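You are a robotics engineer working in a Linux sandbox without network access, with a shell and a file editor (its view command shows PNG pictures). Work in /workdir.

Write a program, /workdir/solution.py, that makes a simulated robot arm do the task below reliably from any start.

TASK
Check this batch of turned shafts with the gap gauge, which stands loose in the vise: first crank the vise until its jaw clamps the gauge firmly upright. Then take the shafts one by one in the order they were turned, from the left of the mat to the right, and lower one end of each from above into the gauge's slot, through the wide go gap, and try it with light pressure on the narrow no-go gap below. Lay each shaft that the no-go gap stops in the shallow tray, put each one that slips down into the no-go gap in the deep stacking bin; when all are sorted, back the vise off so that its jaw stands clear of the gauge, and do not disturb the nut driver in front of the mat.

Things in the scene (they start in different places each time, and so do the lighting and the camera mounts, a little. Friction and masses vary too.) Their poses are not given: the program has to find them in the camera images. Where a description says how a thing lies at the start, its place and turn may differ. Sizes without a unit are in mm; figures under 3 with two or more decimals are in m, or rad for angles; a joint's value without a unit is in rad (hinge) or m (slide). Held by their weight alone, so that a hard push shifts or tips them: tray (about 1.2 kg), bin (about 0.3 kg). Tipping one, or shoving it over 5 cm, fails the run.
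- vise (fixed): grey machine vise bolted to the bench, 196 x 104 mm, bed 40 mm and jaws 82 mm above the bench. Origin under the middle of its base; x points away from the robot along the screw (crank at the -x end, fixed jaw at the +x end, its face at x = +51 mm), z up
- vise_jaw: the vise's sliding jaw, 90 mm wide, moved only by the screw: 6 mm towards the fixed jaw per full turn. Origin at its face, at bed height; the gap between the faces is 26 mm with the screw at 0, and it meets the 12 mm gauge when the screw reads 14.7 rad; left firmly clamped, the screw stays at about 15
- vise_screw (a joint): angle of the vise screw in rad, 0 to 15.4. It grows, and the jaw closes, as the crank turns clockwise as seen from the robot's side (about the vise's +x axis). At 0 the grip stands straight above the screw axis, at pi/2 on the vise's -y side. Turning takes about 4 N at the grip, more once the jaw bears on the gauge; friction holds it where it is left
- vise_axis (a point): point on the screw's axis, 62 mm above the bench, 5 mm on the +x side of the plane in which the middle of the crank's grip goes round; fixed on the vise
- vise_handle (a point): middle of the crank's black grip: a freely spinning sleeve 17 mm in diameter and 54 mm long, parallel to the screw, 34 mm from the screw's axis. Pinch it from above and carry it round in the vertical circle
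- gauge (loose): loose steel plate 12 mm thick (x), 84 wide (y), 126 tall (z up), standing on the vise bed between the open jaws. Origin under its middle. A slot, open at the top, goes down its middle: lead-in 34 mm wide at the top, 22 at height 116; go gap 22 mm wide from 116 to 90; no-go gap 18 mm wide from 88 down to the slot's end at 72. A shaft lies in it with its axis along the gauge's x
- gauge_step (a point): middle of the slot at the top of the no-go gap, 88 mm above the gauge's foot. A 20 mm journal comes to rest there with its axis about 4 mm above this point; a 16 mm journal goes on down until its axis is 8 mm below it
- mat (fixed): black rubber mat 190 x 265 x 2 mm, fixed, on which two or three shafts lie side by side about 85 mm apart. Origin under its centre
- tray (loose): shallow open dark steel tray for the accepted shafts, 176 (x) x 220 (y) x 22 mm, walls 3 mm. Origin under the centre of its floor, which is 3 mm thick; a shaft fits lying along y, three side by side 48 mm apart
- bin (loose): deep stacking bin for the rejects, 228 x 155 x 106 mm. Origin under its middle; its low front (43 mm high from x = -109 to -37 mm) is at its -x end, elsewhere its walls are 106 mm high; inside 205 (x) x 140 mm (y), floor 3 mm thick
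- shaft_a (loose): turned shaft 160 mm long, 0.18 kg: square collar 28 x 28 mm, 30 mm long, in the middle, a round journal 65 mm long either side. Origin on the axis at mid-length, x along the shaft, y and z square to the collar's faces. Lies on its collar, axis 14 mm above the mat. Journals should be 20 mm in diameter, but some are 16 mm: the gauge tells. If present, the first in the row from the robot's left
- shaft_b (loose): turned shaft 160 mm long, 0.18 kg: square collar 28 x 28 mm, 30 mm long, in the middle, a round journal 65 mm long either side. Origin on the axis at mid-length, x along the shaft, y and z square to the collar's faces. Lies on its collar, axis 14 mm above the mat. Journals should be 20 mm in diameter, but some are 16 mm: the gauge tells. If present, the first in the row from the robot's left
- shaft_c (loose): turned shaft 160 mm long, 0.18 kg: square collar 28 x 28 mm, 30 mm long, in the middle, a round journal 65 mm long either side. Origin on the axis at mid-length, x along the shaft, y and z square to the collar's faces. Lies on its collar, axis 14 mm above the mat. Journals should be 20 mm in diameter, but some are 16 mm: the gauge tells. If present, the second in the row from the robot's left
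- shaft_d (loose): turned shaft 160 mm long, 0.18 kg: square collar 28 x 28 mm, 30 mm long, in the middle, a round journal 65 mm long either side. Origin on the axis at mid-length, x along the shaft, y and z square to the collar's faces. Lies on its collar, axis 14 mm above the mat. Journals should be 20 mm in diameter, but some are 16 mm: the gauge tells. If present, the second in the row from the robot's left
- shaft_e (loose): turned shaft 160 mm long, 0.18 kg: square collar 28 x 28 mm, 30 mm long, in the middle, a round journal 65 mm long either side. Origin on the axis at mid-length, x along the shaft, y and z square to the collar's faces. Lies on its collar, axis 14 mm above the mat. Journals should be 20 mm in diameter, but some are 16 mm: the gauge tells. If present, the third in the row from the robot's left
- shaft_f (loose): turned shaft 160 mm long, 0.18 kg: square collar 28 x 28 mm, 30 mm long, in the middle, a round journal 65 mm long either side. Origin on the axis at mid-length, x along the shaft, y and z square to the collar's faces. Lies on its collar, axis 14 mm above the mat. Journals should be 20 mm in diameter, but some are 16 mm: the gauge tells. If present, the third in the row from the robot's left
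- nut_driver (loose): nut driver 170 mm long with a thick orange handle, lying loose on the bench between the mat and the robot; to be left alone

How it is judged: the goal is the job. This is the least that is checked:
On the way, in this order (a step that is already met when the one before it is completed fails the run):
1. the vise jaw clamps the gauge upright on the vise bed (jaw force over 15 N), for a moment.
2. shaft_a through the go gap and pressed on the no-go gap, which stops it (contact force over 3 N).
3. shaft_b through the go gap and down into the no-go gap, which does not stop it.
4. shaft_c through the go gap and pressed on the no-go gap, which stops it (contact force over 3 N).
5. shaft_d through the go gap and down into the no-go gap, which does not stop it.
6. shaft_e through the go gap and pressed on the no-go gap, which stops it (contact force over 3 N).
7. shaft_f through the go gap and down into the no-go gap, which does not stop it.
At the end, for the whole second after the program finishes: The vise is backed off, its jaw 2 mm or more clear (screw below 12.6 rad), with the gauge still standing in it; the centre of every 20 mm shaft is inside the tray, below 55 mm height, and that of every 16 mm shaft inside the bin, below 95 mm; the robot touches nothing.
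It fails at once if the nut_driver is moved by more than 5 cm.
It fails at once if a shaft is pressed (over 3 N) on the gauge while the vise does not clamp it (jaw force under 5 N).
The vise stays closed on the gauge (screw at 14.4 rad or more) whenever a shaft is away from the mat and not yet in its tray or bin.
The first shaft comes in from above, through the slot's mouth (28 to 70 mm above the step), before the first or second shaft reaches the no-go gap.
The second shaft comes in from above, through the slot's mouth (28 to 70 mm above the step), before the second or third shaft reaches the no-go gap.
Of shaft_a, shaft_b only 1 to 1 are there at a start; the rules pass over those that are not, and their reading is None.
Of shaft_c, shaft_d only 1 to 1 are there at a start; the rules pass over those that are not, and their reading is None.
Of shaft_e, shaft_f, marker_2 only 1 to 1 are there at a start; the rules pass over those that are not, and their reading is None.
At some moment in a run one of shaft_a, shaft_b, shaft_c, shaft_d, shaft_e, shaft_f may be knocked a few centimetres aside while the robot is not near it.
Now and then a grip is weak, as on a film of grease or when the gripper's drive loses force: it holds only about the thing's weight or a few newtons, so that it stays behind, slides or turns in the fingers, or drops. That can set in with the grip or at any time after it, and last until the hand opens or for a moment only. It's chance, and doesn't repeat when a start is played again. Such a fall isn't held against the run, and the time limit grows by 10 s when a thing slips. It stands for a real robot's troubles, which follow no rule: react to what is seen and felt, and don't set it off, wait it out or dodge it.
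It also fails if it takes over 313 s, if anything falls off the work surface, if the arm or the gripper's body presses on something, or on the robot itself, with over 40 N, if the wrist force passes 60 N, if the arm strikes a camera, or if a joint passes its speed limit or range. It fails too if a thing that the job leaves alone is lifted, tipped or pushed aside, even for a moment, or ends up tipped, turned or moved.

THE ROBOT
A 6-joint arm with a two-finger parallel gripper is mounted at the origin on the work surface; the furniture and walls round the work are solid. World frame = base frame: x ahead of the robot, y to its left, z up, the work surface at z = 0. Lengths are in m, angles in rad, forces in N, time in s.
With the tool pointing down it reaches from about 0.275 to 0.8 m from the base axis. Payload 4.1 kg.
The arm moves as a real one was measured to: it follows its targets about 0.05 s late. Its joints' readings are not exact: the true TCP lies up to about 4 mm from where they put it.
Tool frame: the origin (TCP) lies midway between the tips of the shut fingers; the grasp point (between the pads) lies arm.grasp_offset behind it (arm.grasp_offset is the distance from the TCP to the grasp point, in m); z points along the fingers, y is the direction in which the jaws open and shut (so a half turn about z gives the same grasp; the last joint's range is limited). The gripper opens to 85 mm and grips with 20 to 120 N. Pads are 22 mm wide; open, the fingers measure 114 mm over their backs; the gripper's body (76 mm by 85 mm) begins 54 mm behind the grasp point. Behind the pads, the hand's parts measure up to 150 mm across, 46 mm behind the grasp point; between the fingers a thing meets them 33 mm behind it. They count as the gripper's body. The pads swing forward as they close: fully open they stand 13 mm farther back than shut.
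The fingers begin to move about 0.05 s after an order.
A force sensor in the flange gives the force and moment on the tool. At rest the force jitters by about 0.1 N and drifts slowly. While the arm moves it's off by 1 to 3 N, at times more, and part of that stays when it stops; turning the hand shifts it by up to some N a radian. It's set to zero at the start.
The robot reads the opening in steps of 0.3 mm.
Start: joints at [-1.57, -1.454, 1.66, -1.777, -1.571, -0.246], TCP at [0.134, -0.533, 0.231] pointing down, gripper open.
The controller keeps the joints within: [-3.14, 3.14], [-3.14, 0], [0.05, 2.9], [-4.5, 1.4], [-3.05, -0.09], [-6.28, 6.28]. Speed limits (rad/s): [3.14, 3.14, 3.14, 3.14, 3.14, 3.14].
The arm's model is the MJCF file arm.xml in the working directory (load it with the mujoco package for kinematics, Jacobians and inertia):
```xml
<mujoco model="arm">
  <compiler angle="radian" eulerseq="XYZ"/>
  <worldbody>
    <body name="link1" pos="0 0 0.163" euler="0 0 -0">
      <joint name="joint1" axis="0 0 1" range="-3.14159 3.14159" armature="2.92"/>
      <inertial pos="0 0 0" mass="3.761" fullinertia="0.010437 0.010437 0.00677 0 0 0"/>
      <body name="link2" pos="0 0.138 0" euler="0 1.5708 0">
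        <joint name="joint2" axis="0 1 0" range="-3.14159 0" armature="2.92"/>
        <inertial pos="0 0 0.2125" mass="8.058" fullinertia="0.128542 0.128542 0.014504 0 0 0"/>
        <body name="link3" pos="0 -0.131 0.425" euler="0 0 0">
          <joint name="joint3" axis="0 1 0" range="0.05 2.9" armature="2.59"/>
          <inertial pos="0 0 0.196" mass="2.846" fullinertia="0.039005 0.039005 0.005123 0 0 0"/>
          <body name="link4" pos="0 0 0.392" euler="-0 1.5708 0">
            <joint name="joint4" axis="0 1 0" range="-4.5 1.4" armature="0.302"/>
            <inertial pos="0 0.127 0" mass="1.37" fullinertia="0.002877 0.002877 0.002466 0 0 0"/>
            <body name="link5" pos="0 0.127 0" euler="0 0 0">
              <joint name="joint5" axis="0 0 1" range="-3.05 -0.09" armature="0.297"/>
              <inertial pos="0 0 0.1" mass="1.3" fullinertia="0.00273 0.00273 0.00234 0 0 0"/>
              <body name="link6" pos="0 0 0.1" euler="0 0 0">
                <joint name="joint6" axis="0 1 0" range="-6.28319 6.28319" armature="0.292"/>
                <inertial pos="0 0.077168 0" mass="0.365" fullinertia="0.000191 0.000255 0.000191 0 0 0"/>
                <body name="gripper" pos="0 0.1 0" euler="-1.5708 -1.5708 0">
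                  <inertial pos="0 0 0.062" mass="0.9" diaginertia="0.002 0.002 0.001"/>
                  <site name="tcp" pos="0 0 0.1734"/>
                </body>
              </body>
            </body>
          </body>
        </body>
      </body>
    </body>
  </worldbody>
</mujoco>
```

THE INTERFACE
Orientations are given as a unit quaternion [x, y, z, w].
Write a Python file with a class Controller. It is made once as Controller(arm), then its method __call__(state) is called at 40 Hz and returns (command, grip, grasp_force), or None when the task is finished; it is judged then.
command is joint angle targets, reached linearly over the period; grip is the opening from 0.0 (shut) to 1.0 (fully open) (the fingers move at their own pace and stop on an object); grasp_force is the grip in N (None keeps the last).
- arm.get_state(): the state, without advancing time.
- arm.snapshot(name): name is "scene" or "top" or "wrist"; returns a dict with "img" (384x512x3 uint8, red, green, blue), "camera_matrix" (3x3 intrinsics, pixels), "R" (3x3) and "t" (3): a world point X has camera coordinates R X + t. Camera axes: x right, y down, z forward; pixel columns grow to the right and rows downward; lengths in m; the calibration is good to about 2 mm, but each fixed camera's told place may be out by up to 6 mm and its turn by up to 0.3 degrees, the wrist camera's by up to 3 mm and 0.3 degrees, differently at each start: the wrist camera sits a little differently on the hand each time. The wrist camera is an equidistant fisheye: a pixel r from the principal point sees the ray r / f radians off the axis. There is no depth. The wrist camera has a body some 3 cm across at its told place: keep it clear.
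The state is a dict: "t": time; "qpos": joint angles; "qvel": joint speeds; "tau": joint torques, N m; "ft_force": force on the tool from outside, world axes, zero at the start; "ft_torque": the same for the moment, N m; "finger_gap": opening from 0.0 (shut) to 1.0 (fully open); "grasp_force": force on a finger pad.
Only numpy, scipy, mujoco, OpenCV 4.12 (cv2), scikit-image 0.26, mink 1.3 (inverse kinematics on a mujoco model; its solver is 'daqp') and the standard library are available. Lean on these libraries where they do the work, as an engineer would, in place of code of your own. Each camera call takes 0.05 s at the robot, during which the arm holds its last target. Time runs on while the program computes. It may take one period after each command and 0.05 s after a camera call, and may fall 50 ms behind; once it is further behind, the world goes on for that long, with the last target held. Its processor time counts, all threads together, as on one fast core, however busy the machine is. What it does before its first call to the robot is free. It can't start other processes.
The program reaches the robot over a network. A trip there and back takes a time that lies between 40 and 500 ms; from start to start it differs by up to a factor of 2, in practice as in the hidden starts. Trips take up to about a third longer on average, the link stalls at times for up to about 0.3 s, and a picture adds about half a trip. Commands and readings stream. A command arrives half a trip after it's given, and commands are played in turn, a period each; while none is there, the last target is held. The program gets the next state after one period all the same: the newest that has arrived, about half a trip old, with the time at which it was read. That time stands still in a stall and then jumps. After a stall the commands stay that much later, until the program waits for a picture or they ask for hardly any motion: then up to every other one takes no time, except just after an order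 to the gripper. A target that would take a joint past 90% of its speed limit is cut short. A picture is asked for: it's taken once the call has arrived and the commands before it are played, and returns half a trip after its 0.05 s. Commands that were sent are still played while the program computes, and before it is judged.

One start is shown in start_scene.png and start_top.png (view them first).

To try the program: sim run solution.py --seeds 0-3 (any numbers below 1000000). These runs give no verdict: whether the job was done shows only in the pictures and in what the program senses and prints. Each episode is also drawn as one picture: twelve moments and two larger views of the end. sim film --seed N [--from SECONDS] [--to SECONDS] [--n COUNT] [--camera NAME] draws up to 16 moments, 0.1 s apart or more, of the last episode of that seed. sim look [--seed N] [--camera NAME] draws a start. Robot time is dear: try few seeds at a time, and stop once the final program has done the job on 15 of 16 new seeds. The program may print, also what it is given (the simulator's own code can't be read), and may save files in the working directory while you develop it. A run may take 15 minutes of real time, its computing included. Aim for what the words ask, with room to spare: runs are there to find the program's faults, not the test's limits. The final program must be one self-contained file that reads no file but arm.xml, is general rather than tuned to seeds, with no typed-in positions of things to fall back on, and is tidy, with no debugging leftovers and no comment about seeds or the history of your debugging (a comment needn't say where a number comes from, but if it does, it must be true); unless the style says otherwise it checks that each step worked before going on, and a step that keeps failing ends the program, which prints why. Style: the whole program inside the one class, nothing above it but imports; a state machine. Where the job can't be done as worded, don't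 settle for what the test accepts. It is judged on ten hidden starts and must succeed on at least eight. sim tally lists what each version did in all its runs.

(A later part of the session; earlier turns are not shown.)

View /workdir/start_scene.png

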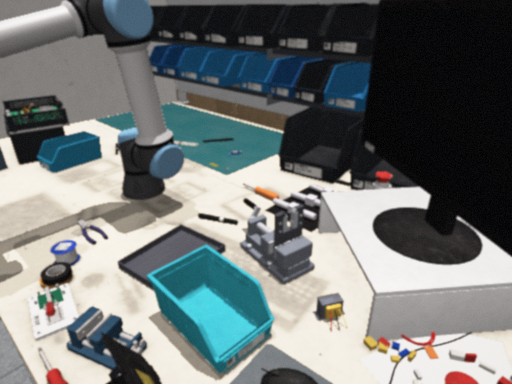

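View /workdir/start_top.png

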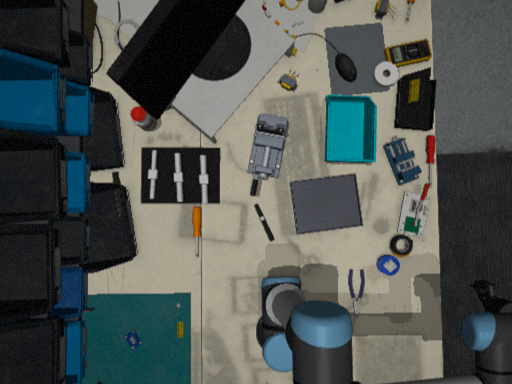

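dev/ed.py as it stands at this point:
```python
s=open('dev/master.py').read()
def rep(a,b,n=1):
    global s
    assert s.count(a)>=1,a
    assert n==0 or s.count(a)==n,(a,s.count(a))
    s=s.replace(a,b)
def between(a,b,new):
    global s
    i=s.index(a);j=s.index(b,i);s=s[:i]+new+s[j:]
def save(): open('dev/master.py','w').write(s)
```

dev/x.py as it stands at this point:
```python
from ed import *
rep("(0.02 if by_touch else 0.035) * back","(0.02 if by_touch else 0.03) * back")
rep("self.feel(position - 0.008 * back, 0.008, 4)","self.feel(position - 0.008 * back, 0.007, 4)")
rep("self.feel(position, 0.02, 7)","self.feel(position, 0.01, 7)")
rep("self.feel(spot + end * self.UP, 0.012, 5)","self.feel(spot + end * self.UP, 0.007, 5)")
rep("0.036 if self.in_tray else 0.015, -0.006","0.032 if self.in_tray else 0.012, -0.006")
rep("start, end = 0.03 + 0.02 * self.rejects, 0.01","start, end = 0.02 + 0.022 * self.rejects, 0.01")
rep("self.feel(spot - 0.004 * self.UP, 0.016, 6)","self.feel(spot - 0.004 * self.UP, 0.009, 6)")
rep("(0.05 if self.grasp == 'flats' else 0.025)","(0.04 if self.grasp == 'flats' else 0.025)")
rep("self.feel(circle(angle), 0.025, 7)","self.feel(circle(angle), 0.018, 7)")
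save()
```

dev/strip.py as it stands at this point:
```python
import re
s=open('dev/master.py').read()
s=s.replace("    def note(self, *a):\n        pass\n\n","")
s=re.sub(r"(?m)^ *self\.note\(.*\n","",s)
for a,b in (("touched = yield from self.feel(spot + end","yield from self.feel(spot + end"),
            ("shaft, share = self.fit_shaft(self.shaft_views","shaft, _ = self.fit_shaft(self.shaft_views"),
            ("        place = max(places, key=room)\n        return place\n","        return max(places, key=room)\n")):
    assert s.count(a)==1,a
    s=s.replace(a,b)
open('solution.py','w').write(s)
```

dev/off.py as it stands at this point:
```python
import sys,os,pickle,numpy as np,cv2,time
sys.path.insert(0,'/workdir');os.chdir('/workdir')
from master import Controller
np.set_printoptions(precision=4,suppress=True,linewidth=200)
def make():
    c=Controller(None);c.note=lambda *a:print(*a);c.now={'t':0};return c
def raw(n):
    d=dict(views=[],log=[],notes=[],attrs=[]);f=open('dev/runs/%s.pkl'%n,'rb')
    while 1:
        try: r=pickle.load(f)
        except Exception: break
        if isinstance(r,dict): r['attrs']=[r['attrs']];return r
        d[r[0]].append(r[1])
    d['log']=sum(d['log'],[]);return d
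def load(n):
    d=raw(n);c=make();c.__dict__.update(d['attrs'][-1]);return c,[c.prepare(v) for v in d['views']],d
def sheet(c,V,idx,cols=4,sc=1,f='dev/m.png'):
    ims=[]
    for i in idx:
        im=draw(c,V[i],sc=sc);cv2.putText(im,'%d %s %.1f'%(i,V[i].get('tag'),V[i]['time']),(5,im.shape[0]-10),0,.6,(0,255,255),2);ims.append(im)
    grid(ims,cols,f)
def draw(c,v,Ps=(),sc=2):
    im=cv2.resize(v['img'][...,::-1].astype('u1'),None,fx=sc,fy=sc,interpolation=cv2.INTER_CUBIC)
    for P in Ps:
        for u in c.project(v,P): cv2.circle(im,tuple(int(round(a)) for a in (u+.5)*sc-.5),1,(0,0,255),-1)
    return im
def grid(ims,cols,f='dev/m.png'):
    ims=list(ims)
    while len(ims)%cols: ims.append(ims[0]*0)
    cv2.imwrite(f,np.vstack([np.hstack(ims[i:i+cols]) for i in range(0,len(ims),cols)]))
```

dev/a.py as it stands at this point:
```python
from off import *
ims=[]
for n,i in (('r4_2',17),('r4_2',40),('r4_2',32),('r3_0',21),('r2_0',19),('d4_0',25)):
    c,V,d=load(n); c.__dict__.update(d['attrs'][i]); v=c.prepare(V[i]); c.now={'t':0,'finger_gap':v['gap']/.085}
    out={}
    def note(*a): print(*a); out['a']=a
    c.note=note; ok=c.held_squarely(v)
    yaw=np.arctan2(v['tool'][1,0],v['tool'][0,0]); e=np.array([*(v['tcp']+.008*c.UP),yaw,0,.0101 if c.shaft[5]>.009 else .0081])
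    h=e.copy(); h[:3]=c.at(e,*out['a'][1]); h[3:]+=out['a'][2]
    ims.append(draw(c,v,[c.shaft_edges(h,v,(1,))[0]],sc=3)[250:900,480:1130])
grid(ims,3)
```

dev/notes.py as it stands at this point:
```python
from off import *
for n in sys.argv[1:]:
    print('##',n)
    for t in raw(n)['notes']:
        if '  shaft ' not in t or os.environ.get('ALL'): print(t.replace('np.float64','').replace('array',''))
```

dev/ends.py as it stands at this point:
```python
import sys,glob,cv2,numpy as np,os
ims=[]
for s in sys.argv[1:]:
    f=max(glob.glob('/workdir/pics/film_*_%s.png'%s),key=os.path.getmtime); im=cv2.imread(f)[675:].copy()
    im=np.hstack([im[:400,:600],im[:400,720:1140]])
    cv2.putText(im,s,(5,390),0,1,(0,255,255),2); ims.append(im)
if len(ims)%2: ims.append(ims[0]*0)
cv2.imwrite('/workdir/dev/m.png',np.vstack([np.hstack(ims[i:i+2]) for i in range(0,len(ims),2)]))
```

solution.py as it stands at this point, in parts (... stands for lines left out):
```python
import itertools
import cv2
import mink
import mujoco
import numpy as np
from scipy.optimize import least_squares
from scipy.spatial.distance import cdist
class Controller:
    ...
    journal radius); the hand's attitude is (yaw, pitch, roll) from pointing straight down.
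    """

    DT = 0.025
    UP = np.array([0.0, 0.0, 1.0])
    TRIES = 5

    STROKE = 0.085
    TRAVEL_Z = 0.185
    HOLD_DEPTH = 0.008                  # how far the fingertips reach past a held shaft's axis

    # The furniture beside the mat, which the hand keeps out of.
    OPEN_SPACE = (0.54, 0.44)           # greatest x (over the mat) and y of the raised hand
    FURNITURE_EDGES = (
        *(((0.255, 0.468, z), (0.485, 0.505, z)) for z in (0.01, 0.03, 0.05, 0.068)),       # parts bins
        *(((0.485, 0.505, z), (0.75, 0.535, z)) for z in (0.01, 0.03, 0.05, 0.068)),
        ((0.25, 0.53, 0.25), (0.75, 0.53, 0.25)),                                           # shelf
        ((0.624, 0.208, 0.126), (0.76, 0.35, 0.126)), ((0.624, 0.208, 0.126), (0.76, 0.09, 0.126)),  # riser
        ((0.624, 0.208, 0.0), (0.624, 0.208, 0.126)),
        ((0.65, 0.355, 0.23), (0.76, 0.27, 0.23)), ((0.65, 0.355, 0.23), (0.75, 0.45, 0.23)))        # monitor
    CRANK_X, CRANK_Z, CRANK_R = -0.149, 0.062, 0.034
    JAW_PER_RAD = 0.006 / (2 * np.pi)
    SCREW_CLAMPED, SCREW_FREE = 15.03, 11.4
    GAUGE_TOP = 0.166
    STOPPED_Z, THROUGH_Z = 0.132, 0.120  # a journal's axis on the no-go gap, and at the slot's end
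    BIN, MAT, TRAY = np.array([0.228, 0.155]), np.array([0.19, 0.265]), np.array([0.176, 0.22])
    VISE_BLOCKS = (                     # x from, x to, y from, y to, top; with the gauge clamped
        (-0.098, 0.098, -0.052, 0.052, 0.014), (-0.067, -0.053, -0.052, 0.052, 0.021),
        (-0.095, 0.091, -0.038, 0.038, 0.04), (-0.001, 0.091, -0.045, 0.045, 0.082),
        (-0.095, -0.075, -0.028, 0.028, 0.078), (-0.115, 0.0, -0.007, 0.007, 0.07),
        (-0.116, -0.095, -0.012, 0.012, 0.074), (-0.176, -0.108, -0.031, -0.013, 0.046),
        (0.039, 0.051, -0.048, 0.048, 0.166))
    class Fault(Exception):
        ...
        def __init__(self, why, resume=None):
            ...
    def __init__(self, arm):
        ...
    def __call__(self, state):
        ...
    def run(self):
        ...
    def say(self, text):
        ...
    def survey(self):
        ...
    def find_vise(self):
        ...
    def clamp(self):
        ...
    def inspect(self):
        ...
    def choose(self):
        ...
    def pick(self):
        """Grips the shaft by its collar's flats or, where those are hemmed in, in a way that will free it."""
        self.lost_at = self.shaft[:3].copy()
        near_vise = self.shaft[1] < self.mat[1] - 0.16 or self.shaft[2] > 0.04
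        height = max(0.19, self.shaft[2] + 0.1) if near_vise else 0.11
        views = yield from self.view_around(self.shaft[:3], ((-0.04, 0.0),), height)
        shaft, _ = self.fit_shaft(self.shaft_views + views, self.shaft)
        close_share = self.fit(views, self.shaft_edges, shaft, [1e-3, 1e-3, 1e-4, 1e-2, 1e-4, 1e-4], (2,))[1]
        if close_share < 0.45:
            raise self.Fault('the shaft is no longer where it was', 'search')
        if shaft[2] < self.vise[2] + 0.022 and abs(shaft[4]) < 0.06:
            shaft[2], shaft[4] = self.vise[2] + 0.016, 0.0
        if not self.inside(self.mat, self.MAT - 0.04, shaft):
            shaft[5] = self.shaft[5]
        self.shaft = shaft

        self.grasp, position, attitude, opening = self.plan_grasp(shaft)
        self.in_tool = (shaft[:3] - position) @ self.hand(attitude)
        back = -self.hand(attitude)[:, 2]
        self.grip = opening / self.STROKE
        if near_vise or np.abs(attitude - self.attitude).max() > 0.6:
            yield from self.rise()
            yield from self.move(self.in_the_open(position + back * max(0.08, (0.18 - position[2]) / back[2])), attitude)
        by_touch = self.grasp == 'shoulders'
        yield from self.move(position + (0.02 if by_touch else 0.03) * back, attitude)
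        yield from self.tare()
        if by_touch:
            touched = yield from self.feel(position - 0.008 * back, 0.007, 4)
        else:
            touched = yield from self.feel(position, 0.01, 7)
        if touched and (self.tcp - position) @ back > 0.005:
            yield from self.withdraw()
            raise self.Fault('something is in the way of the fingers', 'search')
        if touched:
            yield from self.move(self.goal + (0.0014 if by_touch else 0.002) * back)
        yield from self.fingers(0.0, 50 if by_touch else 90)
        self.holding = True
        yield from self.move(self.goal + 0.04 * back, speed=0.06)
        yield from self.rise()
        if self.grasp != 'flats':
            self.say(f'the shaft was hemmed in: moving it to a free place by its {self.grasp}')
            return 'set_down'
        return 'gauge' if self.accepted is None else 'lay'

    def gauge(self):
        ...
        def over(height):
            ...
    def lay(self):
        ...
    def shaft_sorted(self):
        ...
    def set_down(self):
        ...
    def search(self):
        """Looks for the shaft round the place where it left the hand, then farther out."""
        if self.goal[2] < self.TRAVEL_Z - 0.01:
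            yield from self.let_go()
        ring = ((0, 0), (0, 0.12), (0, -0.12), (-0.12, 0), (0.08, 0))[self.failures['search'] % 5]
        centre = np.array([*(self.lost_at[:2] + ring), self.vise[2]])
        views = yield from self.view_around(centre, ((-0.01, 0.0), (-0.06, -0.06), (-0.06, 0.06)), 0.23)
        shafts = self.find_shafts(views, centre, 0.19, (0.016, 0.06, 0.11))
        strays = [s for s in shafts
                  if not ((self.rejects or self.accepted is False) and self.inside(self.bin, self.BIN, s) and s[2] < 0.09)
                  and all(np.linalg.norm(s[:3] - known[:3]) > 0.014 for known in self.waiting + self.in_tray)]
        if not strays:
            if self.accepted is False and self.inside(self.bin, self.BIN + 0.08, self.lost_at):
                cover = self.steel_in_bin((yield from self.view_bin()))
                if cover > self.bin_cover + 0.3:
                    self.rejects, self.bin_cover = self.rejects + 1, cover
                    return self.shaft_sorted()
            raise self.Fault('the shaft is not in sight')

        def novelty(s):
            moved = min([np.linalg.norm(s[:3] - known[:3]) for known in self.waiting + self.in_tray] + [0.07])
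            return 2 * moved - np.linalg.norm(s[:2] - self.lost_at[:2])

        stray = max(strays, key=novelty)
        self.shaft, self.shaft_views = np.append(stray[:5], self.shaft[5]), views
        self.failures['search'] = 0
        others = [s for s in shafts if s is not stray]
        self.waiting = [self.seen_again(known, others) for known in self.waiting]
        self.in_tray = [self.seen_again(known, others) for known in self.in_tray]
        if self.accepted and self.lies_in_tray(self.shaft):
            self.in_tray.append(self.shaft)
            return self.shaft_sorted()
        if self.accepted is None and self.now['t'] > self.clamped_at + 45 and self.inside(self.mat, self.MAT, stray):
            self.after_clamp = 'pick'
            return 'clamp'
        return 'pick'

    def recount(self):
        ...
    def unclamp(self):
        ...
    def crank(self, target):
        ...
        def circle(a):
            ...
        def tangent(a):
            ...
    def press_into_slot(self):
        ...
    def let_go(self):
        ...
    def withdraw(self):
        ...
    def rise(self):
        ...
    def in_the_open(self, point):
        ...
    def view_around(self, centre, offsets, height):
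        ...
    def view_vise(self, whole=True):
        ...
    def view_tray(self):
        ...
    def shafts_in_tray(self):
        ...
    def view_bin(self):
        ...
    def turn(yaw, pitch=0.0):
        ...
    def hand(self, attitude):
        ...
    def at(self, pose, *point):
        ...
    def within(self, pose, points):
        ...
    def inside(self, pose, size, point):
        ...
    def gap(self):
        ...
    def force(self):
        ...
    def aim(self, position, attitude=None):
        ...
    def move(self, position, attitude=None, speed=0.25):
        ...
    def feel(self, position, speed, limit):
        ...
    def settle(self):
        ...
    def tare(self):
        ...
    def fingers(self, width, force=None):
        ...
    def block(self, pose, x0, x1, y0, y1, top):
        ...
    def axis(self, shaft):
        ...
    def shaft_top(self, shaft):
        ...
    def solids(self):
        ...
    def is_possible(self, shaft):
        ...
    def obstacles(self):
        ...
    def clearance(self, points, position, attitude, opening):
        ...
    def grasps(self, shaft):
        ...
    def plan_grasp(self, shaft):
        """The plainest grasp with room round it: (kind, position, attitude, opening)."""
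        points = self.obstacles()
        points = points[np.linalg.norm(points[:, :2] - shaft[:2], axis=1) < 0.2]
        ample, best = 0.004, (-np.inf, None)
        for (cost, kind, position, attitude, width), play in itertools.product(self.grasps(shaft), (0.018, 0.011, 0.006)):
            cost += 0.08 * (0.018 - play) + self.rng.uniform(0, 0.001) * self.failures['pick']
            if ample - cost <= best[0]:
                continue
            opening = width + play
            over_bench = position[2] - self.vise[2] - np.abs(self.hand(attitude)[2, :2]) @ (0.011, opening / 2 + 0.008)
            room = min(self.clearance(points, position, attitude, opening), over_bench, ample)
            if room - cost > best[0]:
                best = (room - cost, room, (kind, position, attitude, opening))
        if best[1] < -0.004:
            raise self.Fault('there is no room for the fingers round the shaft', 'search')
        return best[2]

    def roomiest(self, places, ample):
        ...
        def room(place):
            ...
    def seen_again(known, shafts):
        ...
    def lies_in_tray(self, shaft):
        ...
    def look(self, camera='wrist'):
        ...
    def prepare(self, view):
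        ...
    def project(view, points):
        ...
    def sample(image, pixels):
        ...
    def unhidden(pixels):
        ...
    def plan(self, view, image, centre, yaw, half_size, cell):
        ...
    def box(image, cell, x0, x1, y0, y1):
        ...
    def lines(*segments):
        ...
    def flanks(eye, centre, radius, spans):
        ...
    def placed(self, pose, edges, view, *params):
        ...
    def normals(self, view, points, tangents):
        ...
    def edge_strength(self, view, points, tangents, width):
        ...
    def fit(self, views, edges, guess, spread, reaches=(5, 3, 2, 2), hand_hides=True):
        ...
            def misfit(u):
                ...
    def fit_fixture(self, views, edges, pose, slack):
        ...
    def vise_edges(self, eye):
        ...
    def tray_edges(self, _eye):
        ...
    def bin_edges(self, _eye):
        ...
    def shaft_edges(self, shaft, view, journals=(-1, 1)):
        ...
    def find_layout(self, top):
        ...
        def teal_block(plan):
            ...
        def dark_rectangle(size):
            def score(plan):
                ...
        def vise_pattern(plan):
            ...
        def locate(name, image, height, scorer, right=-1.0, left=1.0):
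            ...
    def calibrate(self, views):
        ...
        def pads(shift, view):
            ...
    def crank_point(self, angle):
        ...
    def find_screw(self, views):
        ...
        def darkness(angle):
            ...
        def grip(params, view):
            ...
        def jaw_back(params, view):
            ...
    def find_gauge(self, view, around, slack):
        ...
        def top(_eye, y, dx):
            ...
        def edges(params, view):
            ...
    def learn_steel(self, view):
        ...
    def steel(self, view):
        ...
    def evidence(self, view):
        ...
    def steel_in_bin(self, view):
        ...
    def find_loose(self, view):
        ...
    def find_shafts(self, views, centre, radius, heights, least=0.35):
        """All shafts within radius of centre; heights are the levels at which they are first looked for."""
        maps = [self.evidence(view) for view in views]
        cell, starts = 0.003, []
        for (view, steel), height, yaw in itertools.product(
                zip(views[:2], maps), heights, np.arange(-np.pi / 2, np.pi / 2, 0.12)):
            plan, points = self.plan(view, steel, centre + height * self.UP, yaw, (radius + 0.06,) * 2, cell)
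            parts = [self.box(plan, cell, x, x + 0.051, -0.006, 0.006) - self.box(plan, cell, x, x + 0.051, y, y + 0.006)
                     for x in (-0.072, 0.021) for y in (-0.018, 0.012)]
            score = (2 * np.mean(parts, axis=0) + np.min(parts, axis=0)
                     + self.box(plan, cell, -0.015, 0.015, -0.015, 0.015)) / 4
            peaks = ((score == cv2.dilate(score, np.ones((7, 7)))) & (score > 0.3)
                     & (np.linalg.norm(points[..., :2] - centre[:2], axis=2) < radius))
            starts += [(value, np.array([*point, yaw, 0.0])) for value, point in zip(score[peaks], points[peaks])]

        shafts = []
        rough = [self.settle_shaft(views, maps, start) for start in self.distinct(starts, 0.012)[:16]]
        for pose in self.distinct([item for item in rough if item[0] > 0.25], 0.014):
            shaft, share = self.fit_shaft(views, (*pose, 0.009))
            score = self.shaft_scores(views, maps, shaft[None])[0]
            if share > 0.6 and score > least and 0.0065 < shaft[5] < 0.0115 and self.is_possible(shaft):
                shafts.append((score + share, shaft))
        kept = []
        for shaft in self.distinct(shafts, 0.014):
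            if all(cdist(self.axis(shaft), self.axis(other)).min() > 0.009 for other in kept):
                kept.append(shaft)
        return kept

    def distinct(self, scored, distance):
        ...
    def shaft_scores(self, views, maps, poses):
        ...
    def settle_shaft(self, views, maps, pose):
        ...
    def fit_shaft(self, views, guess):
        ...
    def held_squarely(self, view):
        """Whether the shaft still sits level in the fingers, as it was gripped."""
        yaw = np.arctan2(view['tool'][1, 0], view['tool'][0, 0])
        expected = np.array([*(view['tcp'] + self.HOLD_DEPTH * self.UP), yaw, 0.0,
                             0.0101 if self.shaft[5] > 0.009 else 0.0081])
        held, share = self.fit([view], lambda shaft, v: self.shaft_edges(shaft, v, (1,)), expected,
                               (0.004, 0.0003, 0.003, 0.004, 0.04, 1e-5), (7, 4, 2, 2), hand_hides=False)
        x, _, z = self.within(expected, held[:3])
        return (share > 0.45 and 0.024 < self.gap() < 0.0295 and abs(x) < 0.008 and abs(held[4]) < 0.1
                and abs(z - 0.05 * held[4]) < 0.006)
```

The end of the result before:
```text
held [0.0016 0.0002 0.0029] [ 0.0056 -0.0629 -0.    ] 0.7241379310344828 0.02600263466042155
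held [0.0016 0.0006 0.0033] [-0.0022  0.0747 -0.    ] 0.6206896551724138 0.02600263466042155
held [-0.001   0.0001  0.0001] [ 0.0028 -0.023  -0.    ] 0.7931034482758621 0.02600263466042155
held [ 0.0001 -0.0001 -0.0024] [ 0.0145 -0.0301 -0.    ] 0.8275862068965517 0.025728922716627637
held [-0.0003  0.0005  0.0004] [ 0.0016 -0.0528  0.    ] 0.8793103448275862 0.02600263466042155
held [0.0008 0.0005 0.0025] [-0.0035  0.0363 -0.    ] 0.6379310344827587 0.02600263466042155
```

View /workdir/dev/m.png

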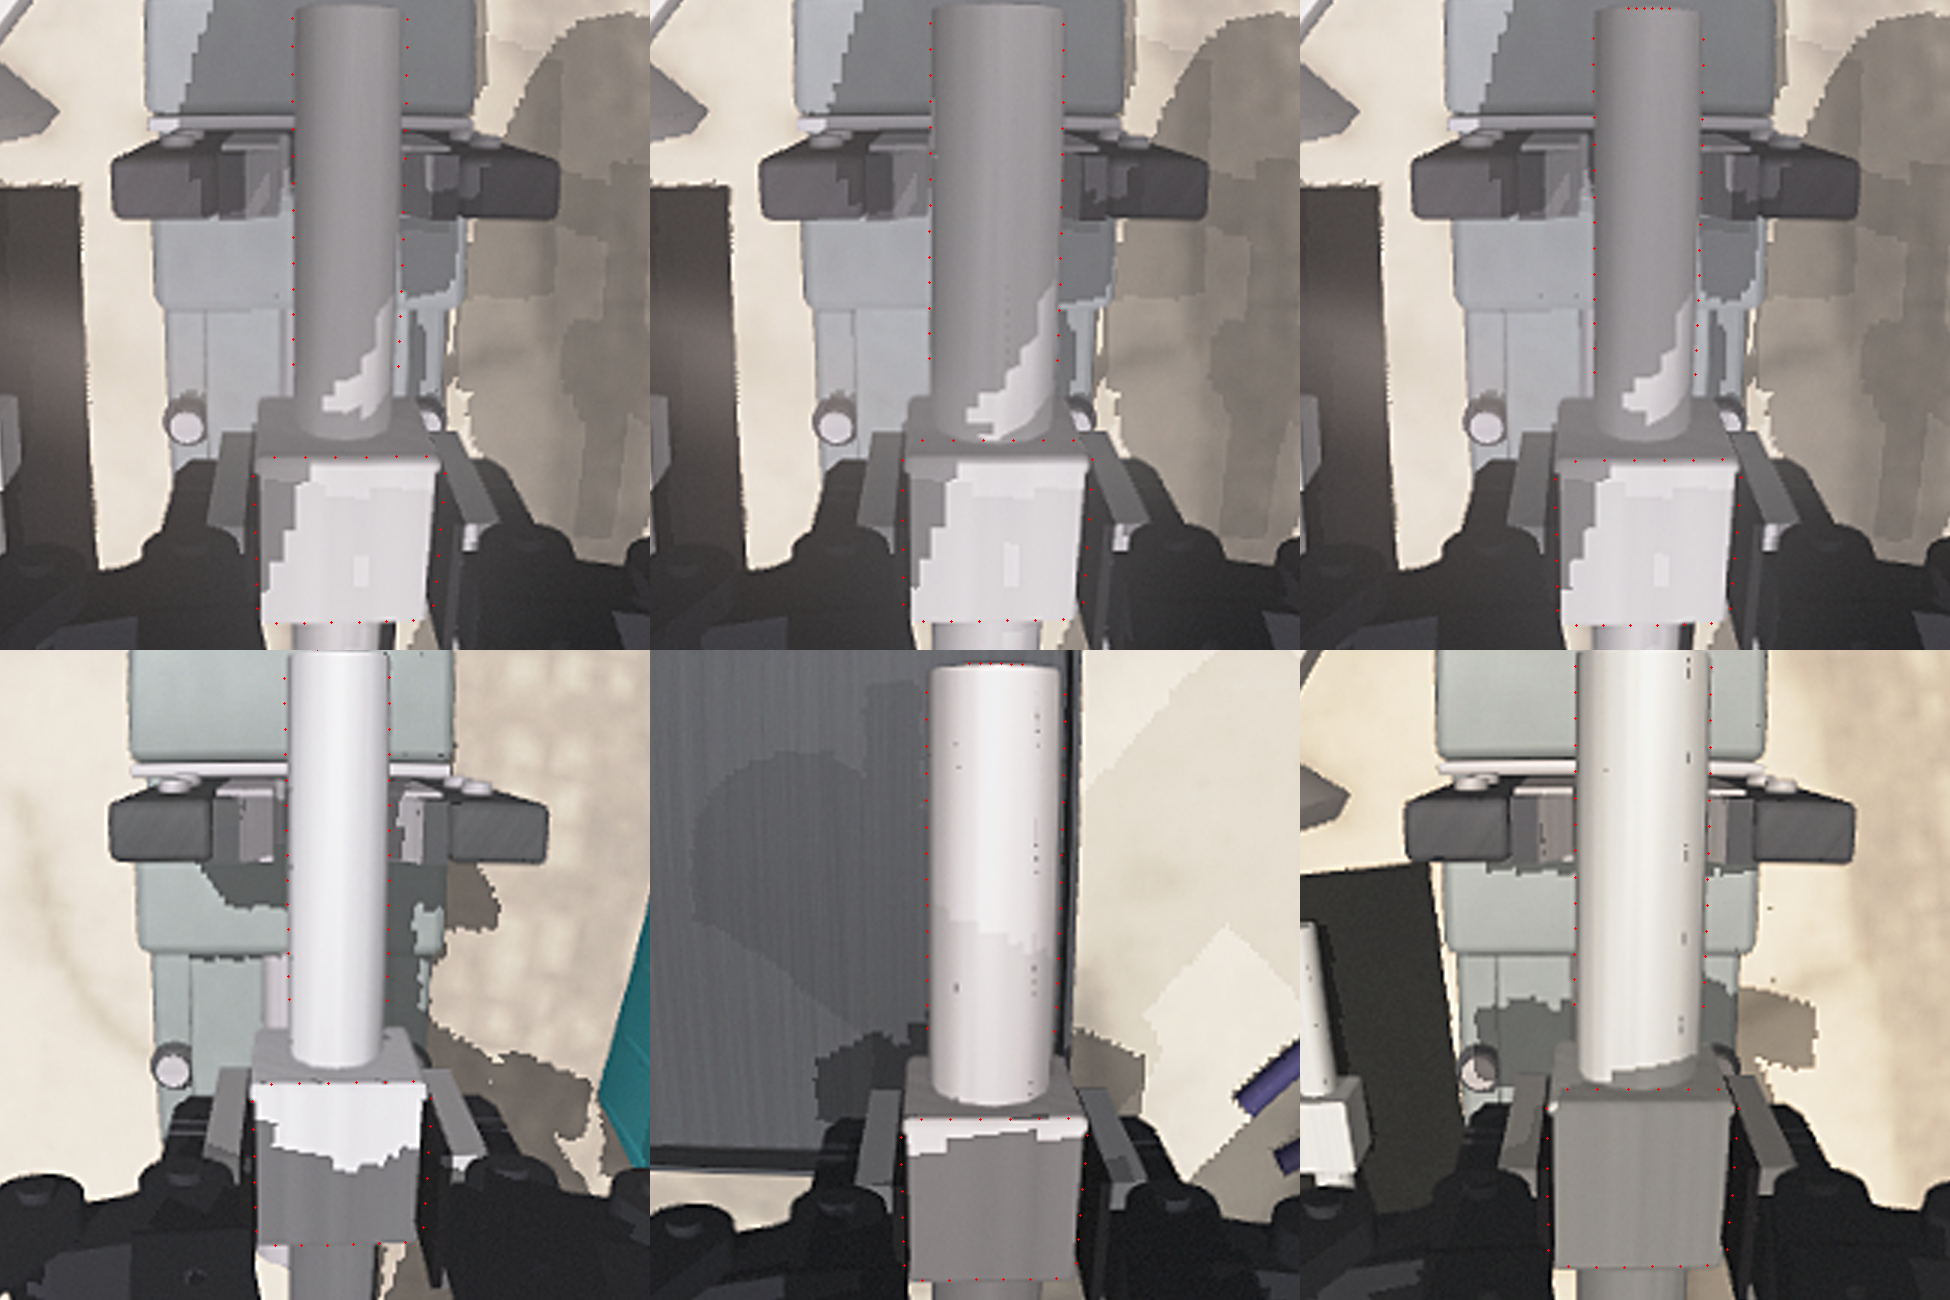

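```bash
cd /workdir && cat > dev/x.py <<'E'
from ed import *
rep("""        if touched:
            yield from self.move(self.goal + (0.0014 if by_touch else 0.002) * back)
""","""        if touched:
            shut = 2 * shaft[5] if self.grasp == 'journal' else 0.028
            swing = self.PAD_SWING * (opening ** 2 - shut ** 2) / self.STROKE ** 2
            yield from self.move(self.goal + (swing + 0.0004) * back)
            yield from self.settle()
""")
rep("""    STROKE = 0.085
""","""    STROKE, PAD_SWING = 0.085, 0.013
""")
rep("abs(held[4]) < 0.1\n","abs(held[4]) < 0.12\n")
rep("abs(z - 0.05 * held[4]) < 0.006","abs(z - 0.05 * held[4]) < 0.009")
rep("""            yield from self.move(self.in_the_open(position + back * max(0.08, (0.18 - position[2]) / back[2])), attitude)
""","""            above = position + back * max(0.08, (0.18 - position[2]) / back[2])
            yield from self.move(self.in_the_open(above), attitude)
""")
rep("""        strays = [s for s in shafts
                  if not ((self.rejects or self.accepted is False) and self.inside(self.bin, self.BIN, s) and s[2] < 0.09)
""","""        bin_in_use = self.rejects or self.accepted is False
        strays = [s for s in shafts if not (bin_in_use and self.inside(self.bin, self.BIN, s) and s[2] < 0.09)
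""")
rep("""        for (cost, kind, position, attitude, width), play in itertools.product(self.grasps(shaft), (0.018, 0.011, 0.006)):
""","""        for grasp, play in itertools.product(self.grasps(shaft), (0.018, 0.011, 0.006)):
            cost, kind, position, attitude, width = grasp
""")
rep("""            parts = [self.box(plan, cell, x, x + 0.051, -0.006, 0.006) - self.box(plan, cell, x, x + 0.051, y, y + 0.006)
""","""            parts = [self.box(plan, cell, x, x + 0.051, -0.006, 0.006)
                     - self.box(plan, cell, x, x + 0.051, y, y + 0.006)
""")
save()
E
PYTHONPATH=dev python dev/x.py; python dev/strip.py
cat > dev/a.py <<'E'
from off import *
for n in ['r2_0','r2_1','r3_0','r3_1','r3_2','r4_0','r4_1','r4_2','d4_0']:
    d=raw(n); L=d['log']; A=np.array([l[1:] for l in L]); F=np.linalg.norm(A[:,7:10],axis=1); S=np.array([l[0] for l in L])
    print(n,{s:round(F[S==s].max()) for s in ('pick','gauge','lay','set_down','clamp') if (S==s).any()}, [t.split('held')[1].split(']')[2].split()[0] for t in d['notes'] if ' held' in t])
E
python dev/a.py; python dev/notes.py r4_0 | sed -n 12,40p | cut -c1-180
```

```text
r2_0 {'pick': 21, 'gauge': 8, 'lay': 36, 'set_down': 17, 'clamp': 35} ['0.9483', '0.8448', '0.8793', '0.8103', '0.8793', '0.8966', '0.6552']
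r2_1 {'pick': 16, 'gauge': 9, 'lay': 51, 'clamp': 35} ['0.7586', '0.8448', '0.7414', '0.8276']
r3_0 {'pick': 25, 'gauge': 9, 'lay': 30, 'clamp': 35} ['0.8621', '0.8103', '0.8276', '0.7586', '0.7414', '0.6207']
r3_1 {'pick': 60, 'gauge': 9, 'lay': 30, 'set_down': 32, 'clamp': 36} ['0.7414', '0.7759', '0.7586', '0.8966', '0.7586', '0.7241']
r3_2 {'pick': 26, 'gauge': 8, 'lay': 21, 'clamp': 36} ['0.6897', '0.8103', '0.7759', '0.8276']
r4_0 {'pick': 20, 'gauge': 11, 'lay': 14, 'clamp': 35} ['0.8276', '0.9138', '0.8448', '0.9655']
r4_1 {'pick': 18, 'gauge': 9, 'lay': 27, 'clamp': 35} ['0.7241', '0.6897', '0.6897', '0.6897', '0.7759', '0.7241']
r4_2 {'pick': 23, 'gauge': 10, 'lay': 30, 'set_down': 29, 'clamp': 38} ['0.7241', '0.7931', '0.8276', '0.6207', '0.8621', '0.7931', '0.6379']
d4_0 {'pick': 26, 'gauge': 30, 'lay': 51, 'set_down': 32, 'clamp': 37} ['0.7586', '0.6207', '0.6379', '0.8793', '0.7069', '0.6552', '0.7241', '0.8621']
  47.5 [12] pick [ 0.485   0.378   0.0191 -0.3563 -0.0107  0.0081] 0.9493 1.0
  47.5 [12] grasp (0.004, 0.004, ('flats', ([0.485 , 0.378 , 0.0092]), ([-0.3563,  0.    ,  0.    ]), 0.046))
  52.3 [12] gripped 0.026 [-0.7171 -0.301   4.5567] False [0.0002 0.     0.0003]
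  55.8 [13] held [-0.0001  0.0006  0.0001] [ 0.0062 -0.0293 -0.    ] 0.8276 0.026
  55.8 [13] gauge -0.0097 -0.001 0.8864
  65.2 [13] pressed True 0.1195 [-0.8135  0.1548  9.0704] -0.0001
  66.5 [13] == axis at 119.5 mm: the no-go gap passes the shaft
  67.9 [14] held [-0.0002  0.0006  0.0002] [ 0.0067 -0.0148 -0.0002] 0.9138 0.026
  70.8 [14] laid False [-0.0001  0.      0.0103] [ 0.0028 -0.1434 -0.0583]
  73.4 [15] bin [ 0.6327 -0.1319  0.0036  0.0041] 1.0
  73.4 [15] cover 0.9579
  73.4 [15] == the shaft is in the bin
  76.0 [17] screw 14.8243 14.4432 1.0
  82.5 [17] crank 15.0215 33.6366 [-1.7745 -0.6774 -0.5914] [-0.0016  0.0003  0.0004] 0.0151
  83.8 [17] == vise tight: screw at about 15.02 rad, 34 N at the grip
  88.1 [20] pick [ 0.4788  0.3034  0.0186 -0.3557  0.0029  0.0082] 0.8949 1.0
  88.1 [20] grasp (0.004, 0.004, ('flats', ([0.4788, 0.3034, 0.0092]), ([-0.3557,  0.    ,  0.    ]), 0.046))
  93.0 [20] gripped 0.0263 [-2.0991 -2.1927  6.3061] False [ 0.0002 -0.      0.0003]
  96.2 [21] held [-0.0005  0.0007 -0.    ] [ 0.0058 -0.0282  0.    ] 0.8448 0.026
  96.2 [21] gauge -0.0097 -0.001 0.8636
 105.5 [21] pressed True 0.1197 [-2.0379 -0.1347  8.3601] -0.0001
 106.8 [21] == axis at 119.7 mm: the no-go gap passes the shaft
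 108.2 [22] held [-0.0003  0.0007  0.0001] [ 0.0081 -0.0385 -0.0005] 0.9655 0.026
 113.5 [22] laid True [ 0.0001 -0.      0.0155] [-1.9292 -0.0245  7.6929]
 116.2 [23] bin [ 0.6326 -0.1319  0.0035  0.0046] 1.0
 116.2 [23] cover 1.9476
 116.2 [23] == the shaft is in the bin
 122.9 [27] screw 14.8309 14.42 1.0
 134.4 [27] crank 11.408 -3.4426 [1.1907 0.2122 0.0369] [ 0.0005  0.0009 -0.0005] 0.0151
```

```bash
cd /workdir && python -m pyflakes solution.py; awk 'length>120{print FNR": "length}' solution.py; grep -n "note\|seed" solution.py; md5sum solution.py; (sim run solution.py --seeds 200-202 > dev/o1 2>&1 &  sim run solution.py --seeds 203-205 > dev/o2 2>&1; wait); cat dev/o1 dev/o2 | tee dev/final_a.txt | grep -v -E "vise tight|drawn|printed"; python dev/ends.py 200 201 202 203 204 205
```

View /workdir/dev/m.png

```text
68efe7c0359fb7a401d05f1667bbd848  solution.py
seed 200: ran (184.18 s, 5.04 s of it while the program computed)
  peaks (forces smoothed over 0.04 s; joint_speed as a share of its limit): {'wrist_N': 33.77, 'joint_speed': 0.57}
      62.7 s  axis at 130.9 mm: the no-go gap stops the shaft
      72.9 s  the shaft is in the tray
     101.8 s  axis at 131.2 mm: the no-go gap stops the shaft
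     114.8 s  the shaft is in the tray
     143.8 s  axis at 131.2 mm: the no-go gap stops the shaft
     156.6 s  the shaft is in the tray
     182.8 s  vise backed off: screw at 11.32 rad
     182.8 s  all shafts are sorted and the gauge is free
seed 201: ran (210.4 s, 7.63 s of it while the program computed)
  peaks (forces smoothed over 0.04 s; joint_speed as a share of its limit): {'wrist_N': 36.58, 'joint_speed': 0.55}
      45.3 s  pick: the shaft has slipped from the fingers
      67.1 s  axis at 131.0 mm: the no-go gap stops the shaft
      77.6 s  the shaft is in the tray
     101.7 s  the shaft was hemmed in: moving it to a free place by its shoulders
     128.8 s  axis at 131.2 mm: the no-go gap stops the shaft
     141.4 s  the shaft is in the tray
     170.3 s  axis at 131.4 mm: the no-go gap stops the shaft
     183.4 s  the shaft is in the tray
     209.0 s  vise backed off: screw at 11.29 rad
     209.0 s  all shafts are sorted and the gauge is free
seed 202: ran (210.24 s, 5.67 s of it while the program computed)
  peaks (forces smoothed over 0.04 s; joint_speed as a share of its limit): {'wrist_N': 33.79, 'joint_speed': 0.58}
      43.8 s  choose: 2 shafts in sight by the mat, 3 expected
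      57.0 s  the shaft was hemmed in: moving it to a free place by its shoulders
      87.4 s  axis at 119.4 mm: the no-go gap passes the shaft
      94.2 s  the shaft is in the bin
     123.8 s  axis at 131.1 mm: the no-go gap stops the shaft
     126.2 s  the shaft has shifted in the fingers: lowering it with care
     140.6 s  the shaft is in the tray
     170.4 s  axis at 131.2 mm: the no-go gap stops the shaft
     183.2 s  the shaft is in the tray
     208.8 s  vise backed off: screw at 11.34 rad
     208.8 s  all shafts are sorted and the gauge is free
3 run
seed 203: ran (58.17 s, 1.81 s of it while the program computed)
  peaks (forces smoothed over 0.04 s; joint_speed as a share of its limit): {'wrist_N': 29.12, 'joint_speed': 0.27}
      26.0 s  clamp: not tight: screw at about 8.53 rad, 15 N at the grip
      33.8 s  clamp: not tight: screw at about 8.60 rad, 14 N at the grip
      41.4 s  clamp: not tight: screw at about 8.61 rad, 17 N at the grip
      49.2 s  clamp: not tight: screw at about 8.62 rad, 16 N at the grip
      56.8 s  clamp: not tight: screw at about 8.62 rad, 16 N at the grip
      56.8 s  giving up: clamp failed 5 times
seed 204: ran (123.6 s, 3.63 s of it while the program computed)
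  peaks (forces smoothed over 0.04 s; joint_speed as a share of its limit): {'wrist_N': 35.1, 'joint_speed': 0.56}
      47.6 s  the shaft was hemmed in: moving it to a free place by its shoulders
      77.4 s  axis at 119.8 mm: the no-go gap passes the shaft
      84.0 s  the shaft is in the bin
      92.2 s  clamp: not tight: screw at about 8.54 rad, 15 N at the grip
      99.6 s  clamp: not tight: screw at about 8.56 rad, 15 N at the grip
     107.3 s  clamp: not tight: screw at about 8.57 rad, 14 N at the grip
     114.8 s  clamp: not tight: screw at about 8.59 rad, 18 N at the grip
     122.2 s  clamp: not tight: screw at about 8.59 rad, 17 N at the grip
     122.2 s  giving up: clamp failed 5 times
seed 205: ran (131.86 s, 3.59 s of it while the program computed)
  peaks (forces smoothed over 0.04 s; joint_speed as a share of its limit): {'wrist_N': 35.75, 'joint_speed': 0.52}
      53.5 s  the shaft was hemmed in: moving it to a free place by its shoulders
      81.2 s  axis at 131.3 mm: the no-go gap stops the shaft
      91.3 s  the shaft is in the tray
      99.8 s  clamp: not tight: screw at about 8.55 rad, 15 N at the grip
     107.2 s  clamp: not tight: screw at about 8.56 rad, 15 N at the grip
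     115.1 s  clamp: not tight: screw at about 8.58 rad, 16 N at the grip
     122.7 s  clamp: not tight: screw at about 8.60 rad, 17 N at the grip
     130.3 s  clamp: not tight: screw at about 8.61 rad, 16 N at the grip
     130.3 s  giving up: clamp failed 5 times
3 run
```

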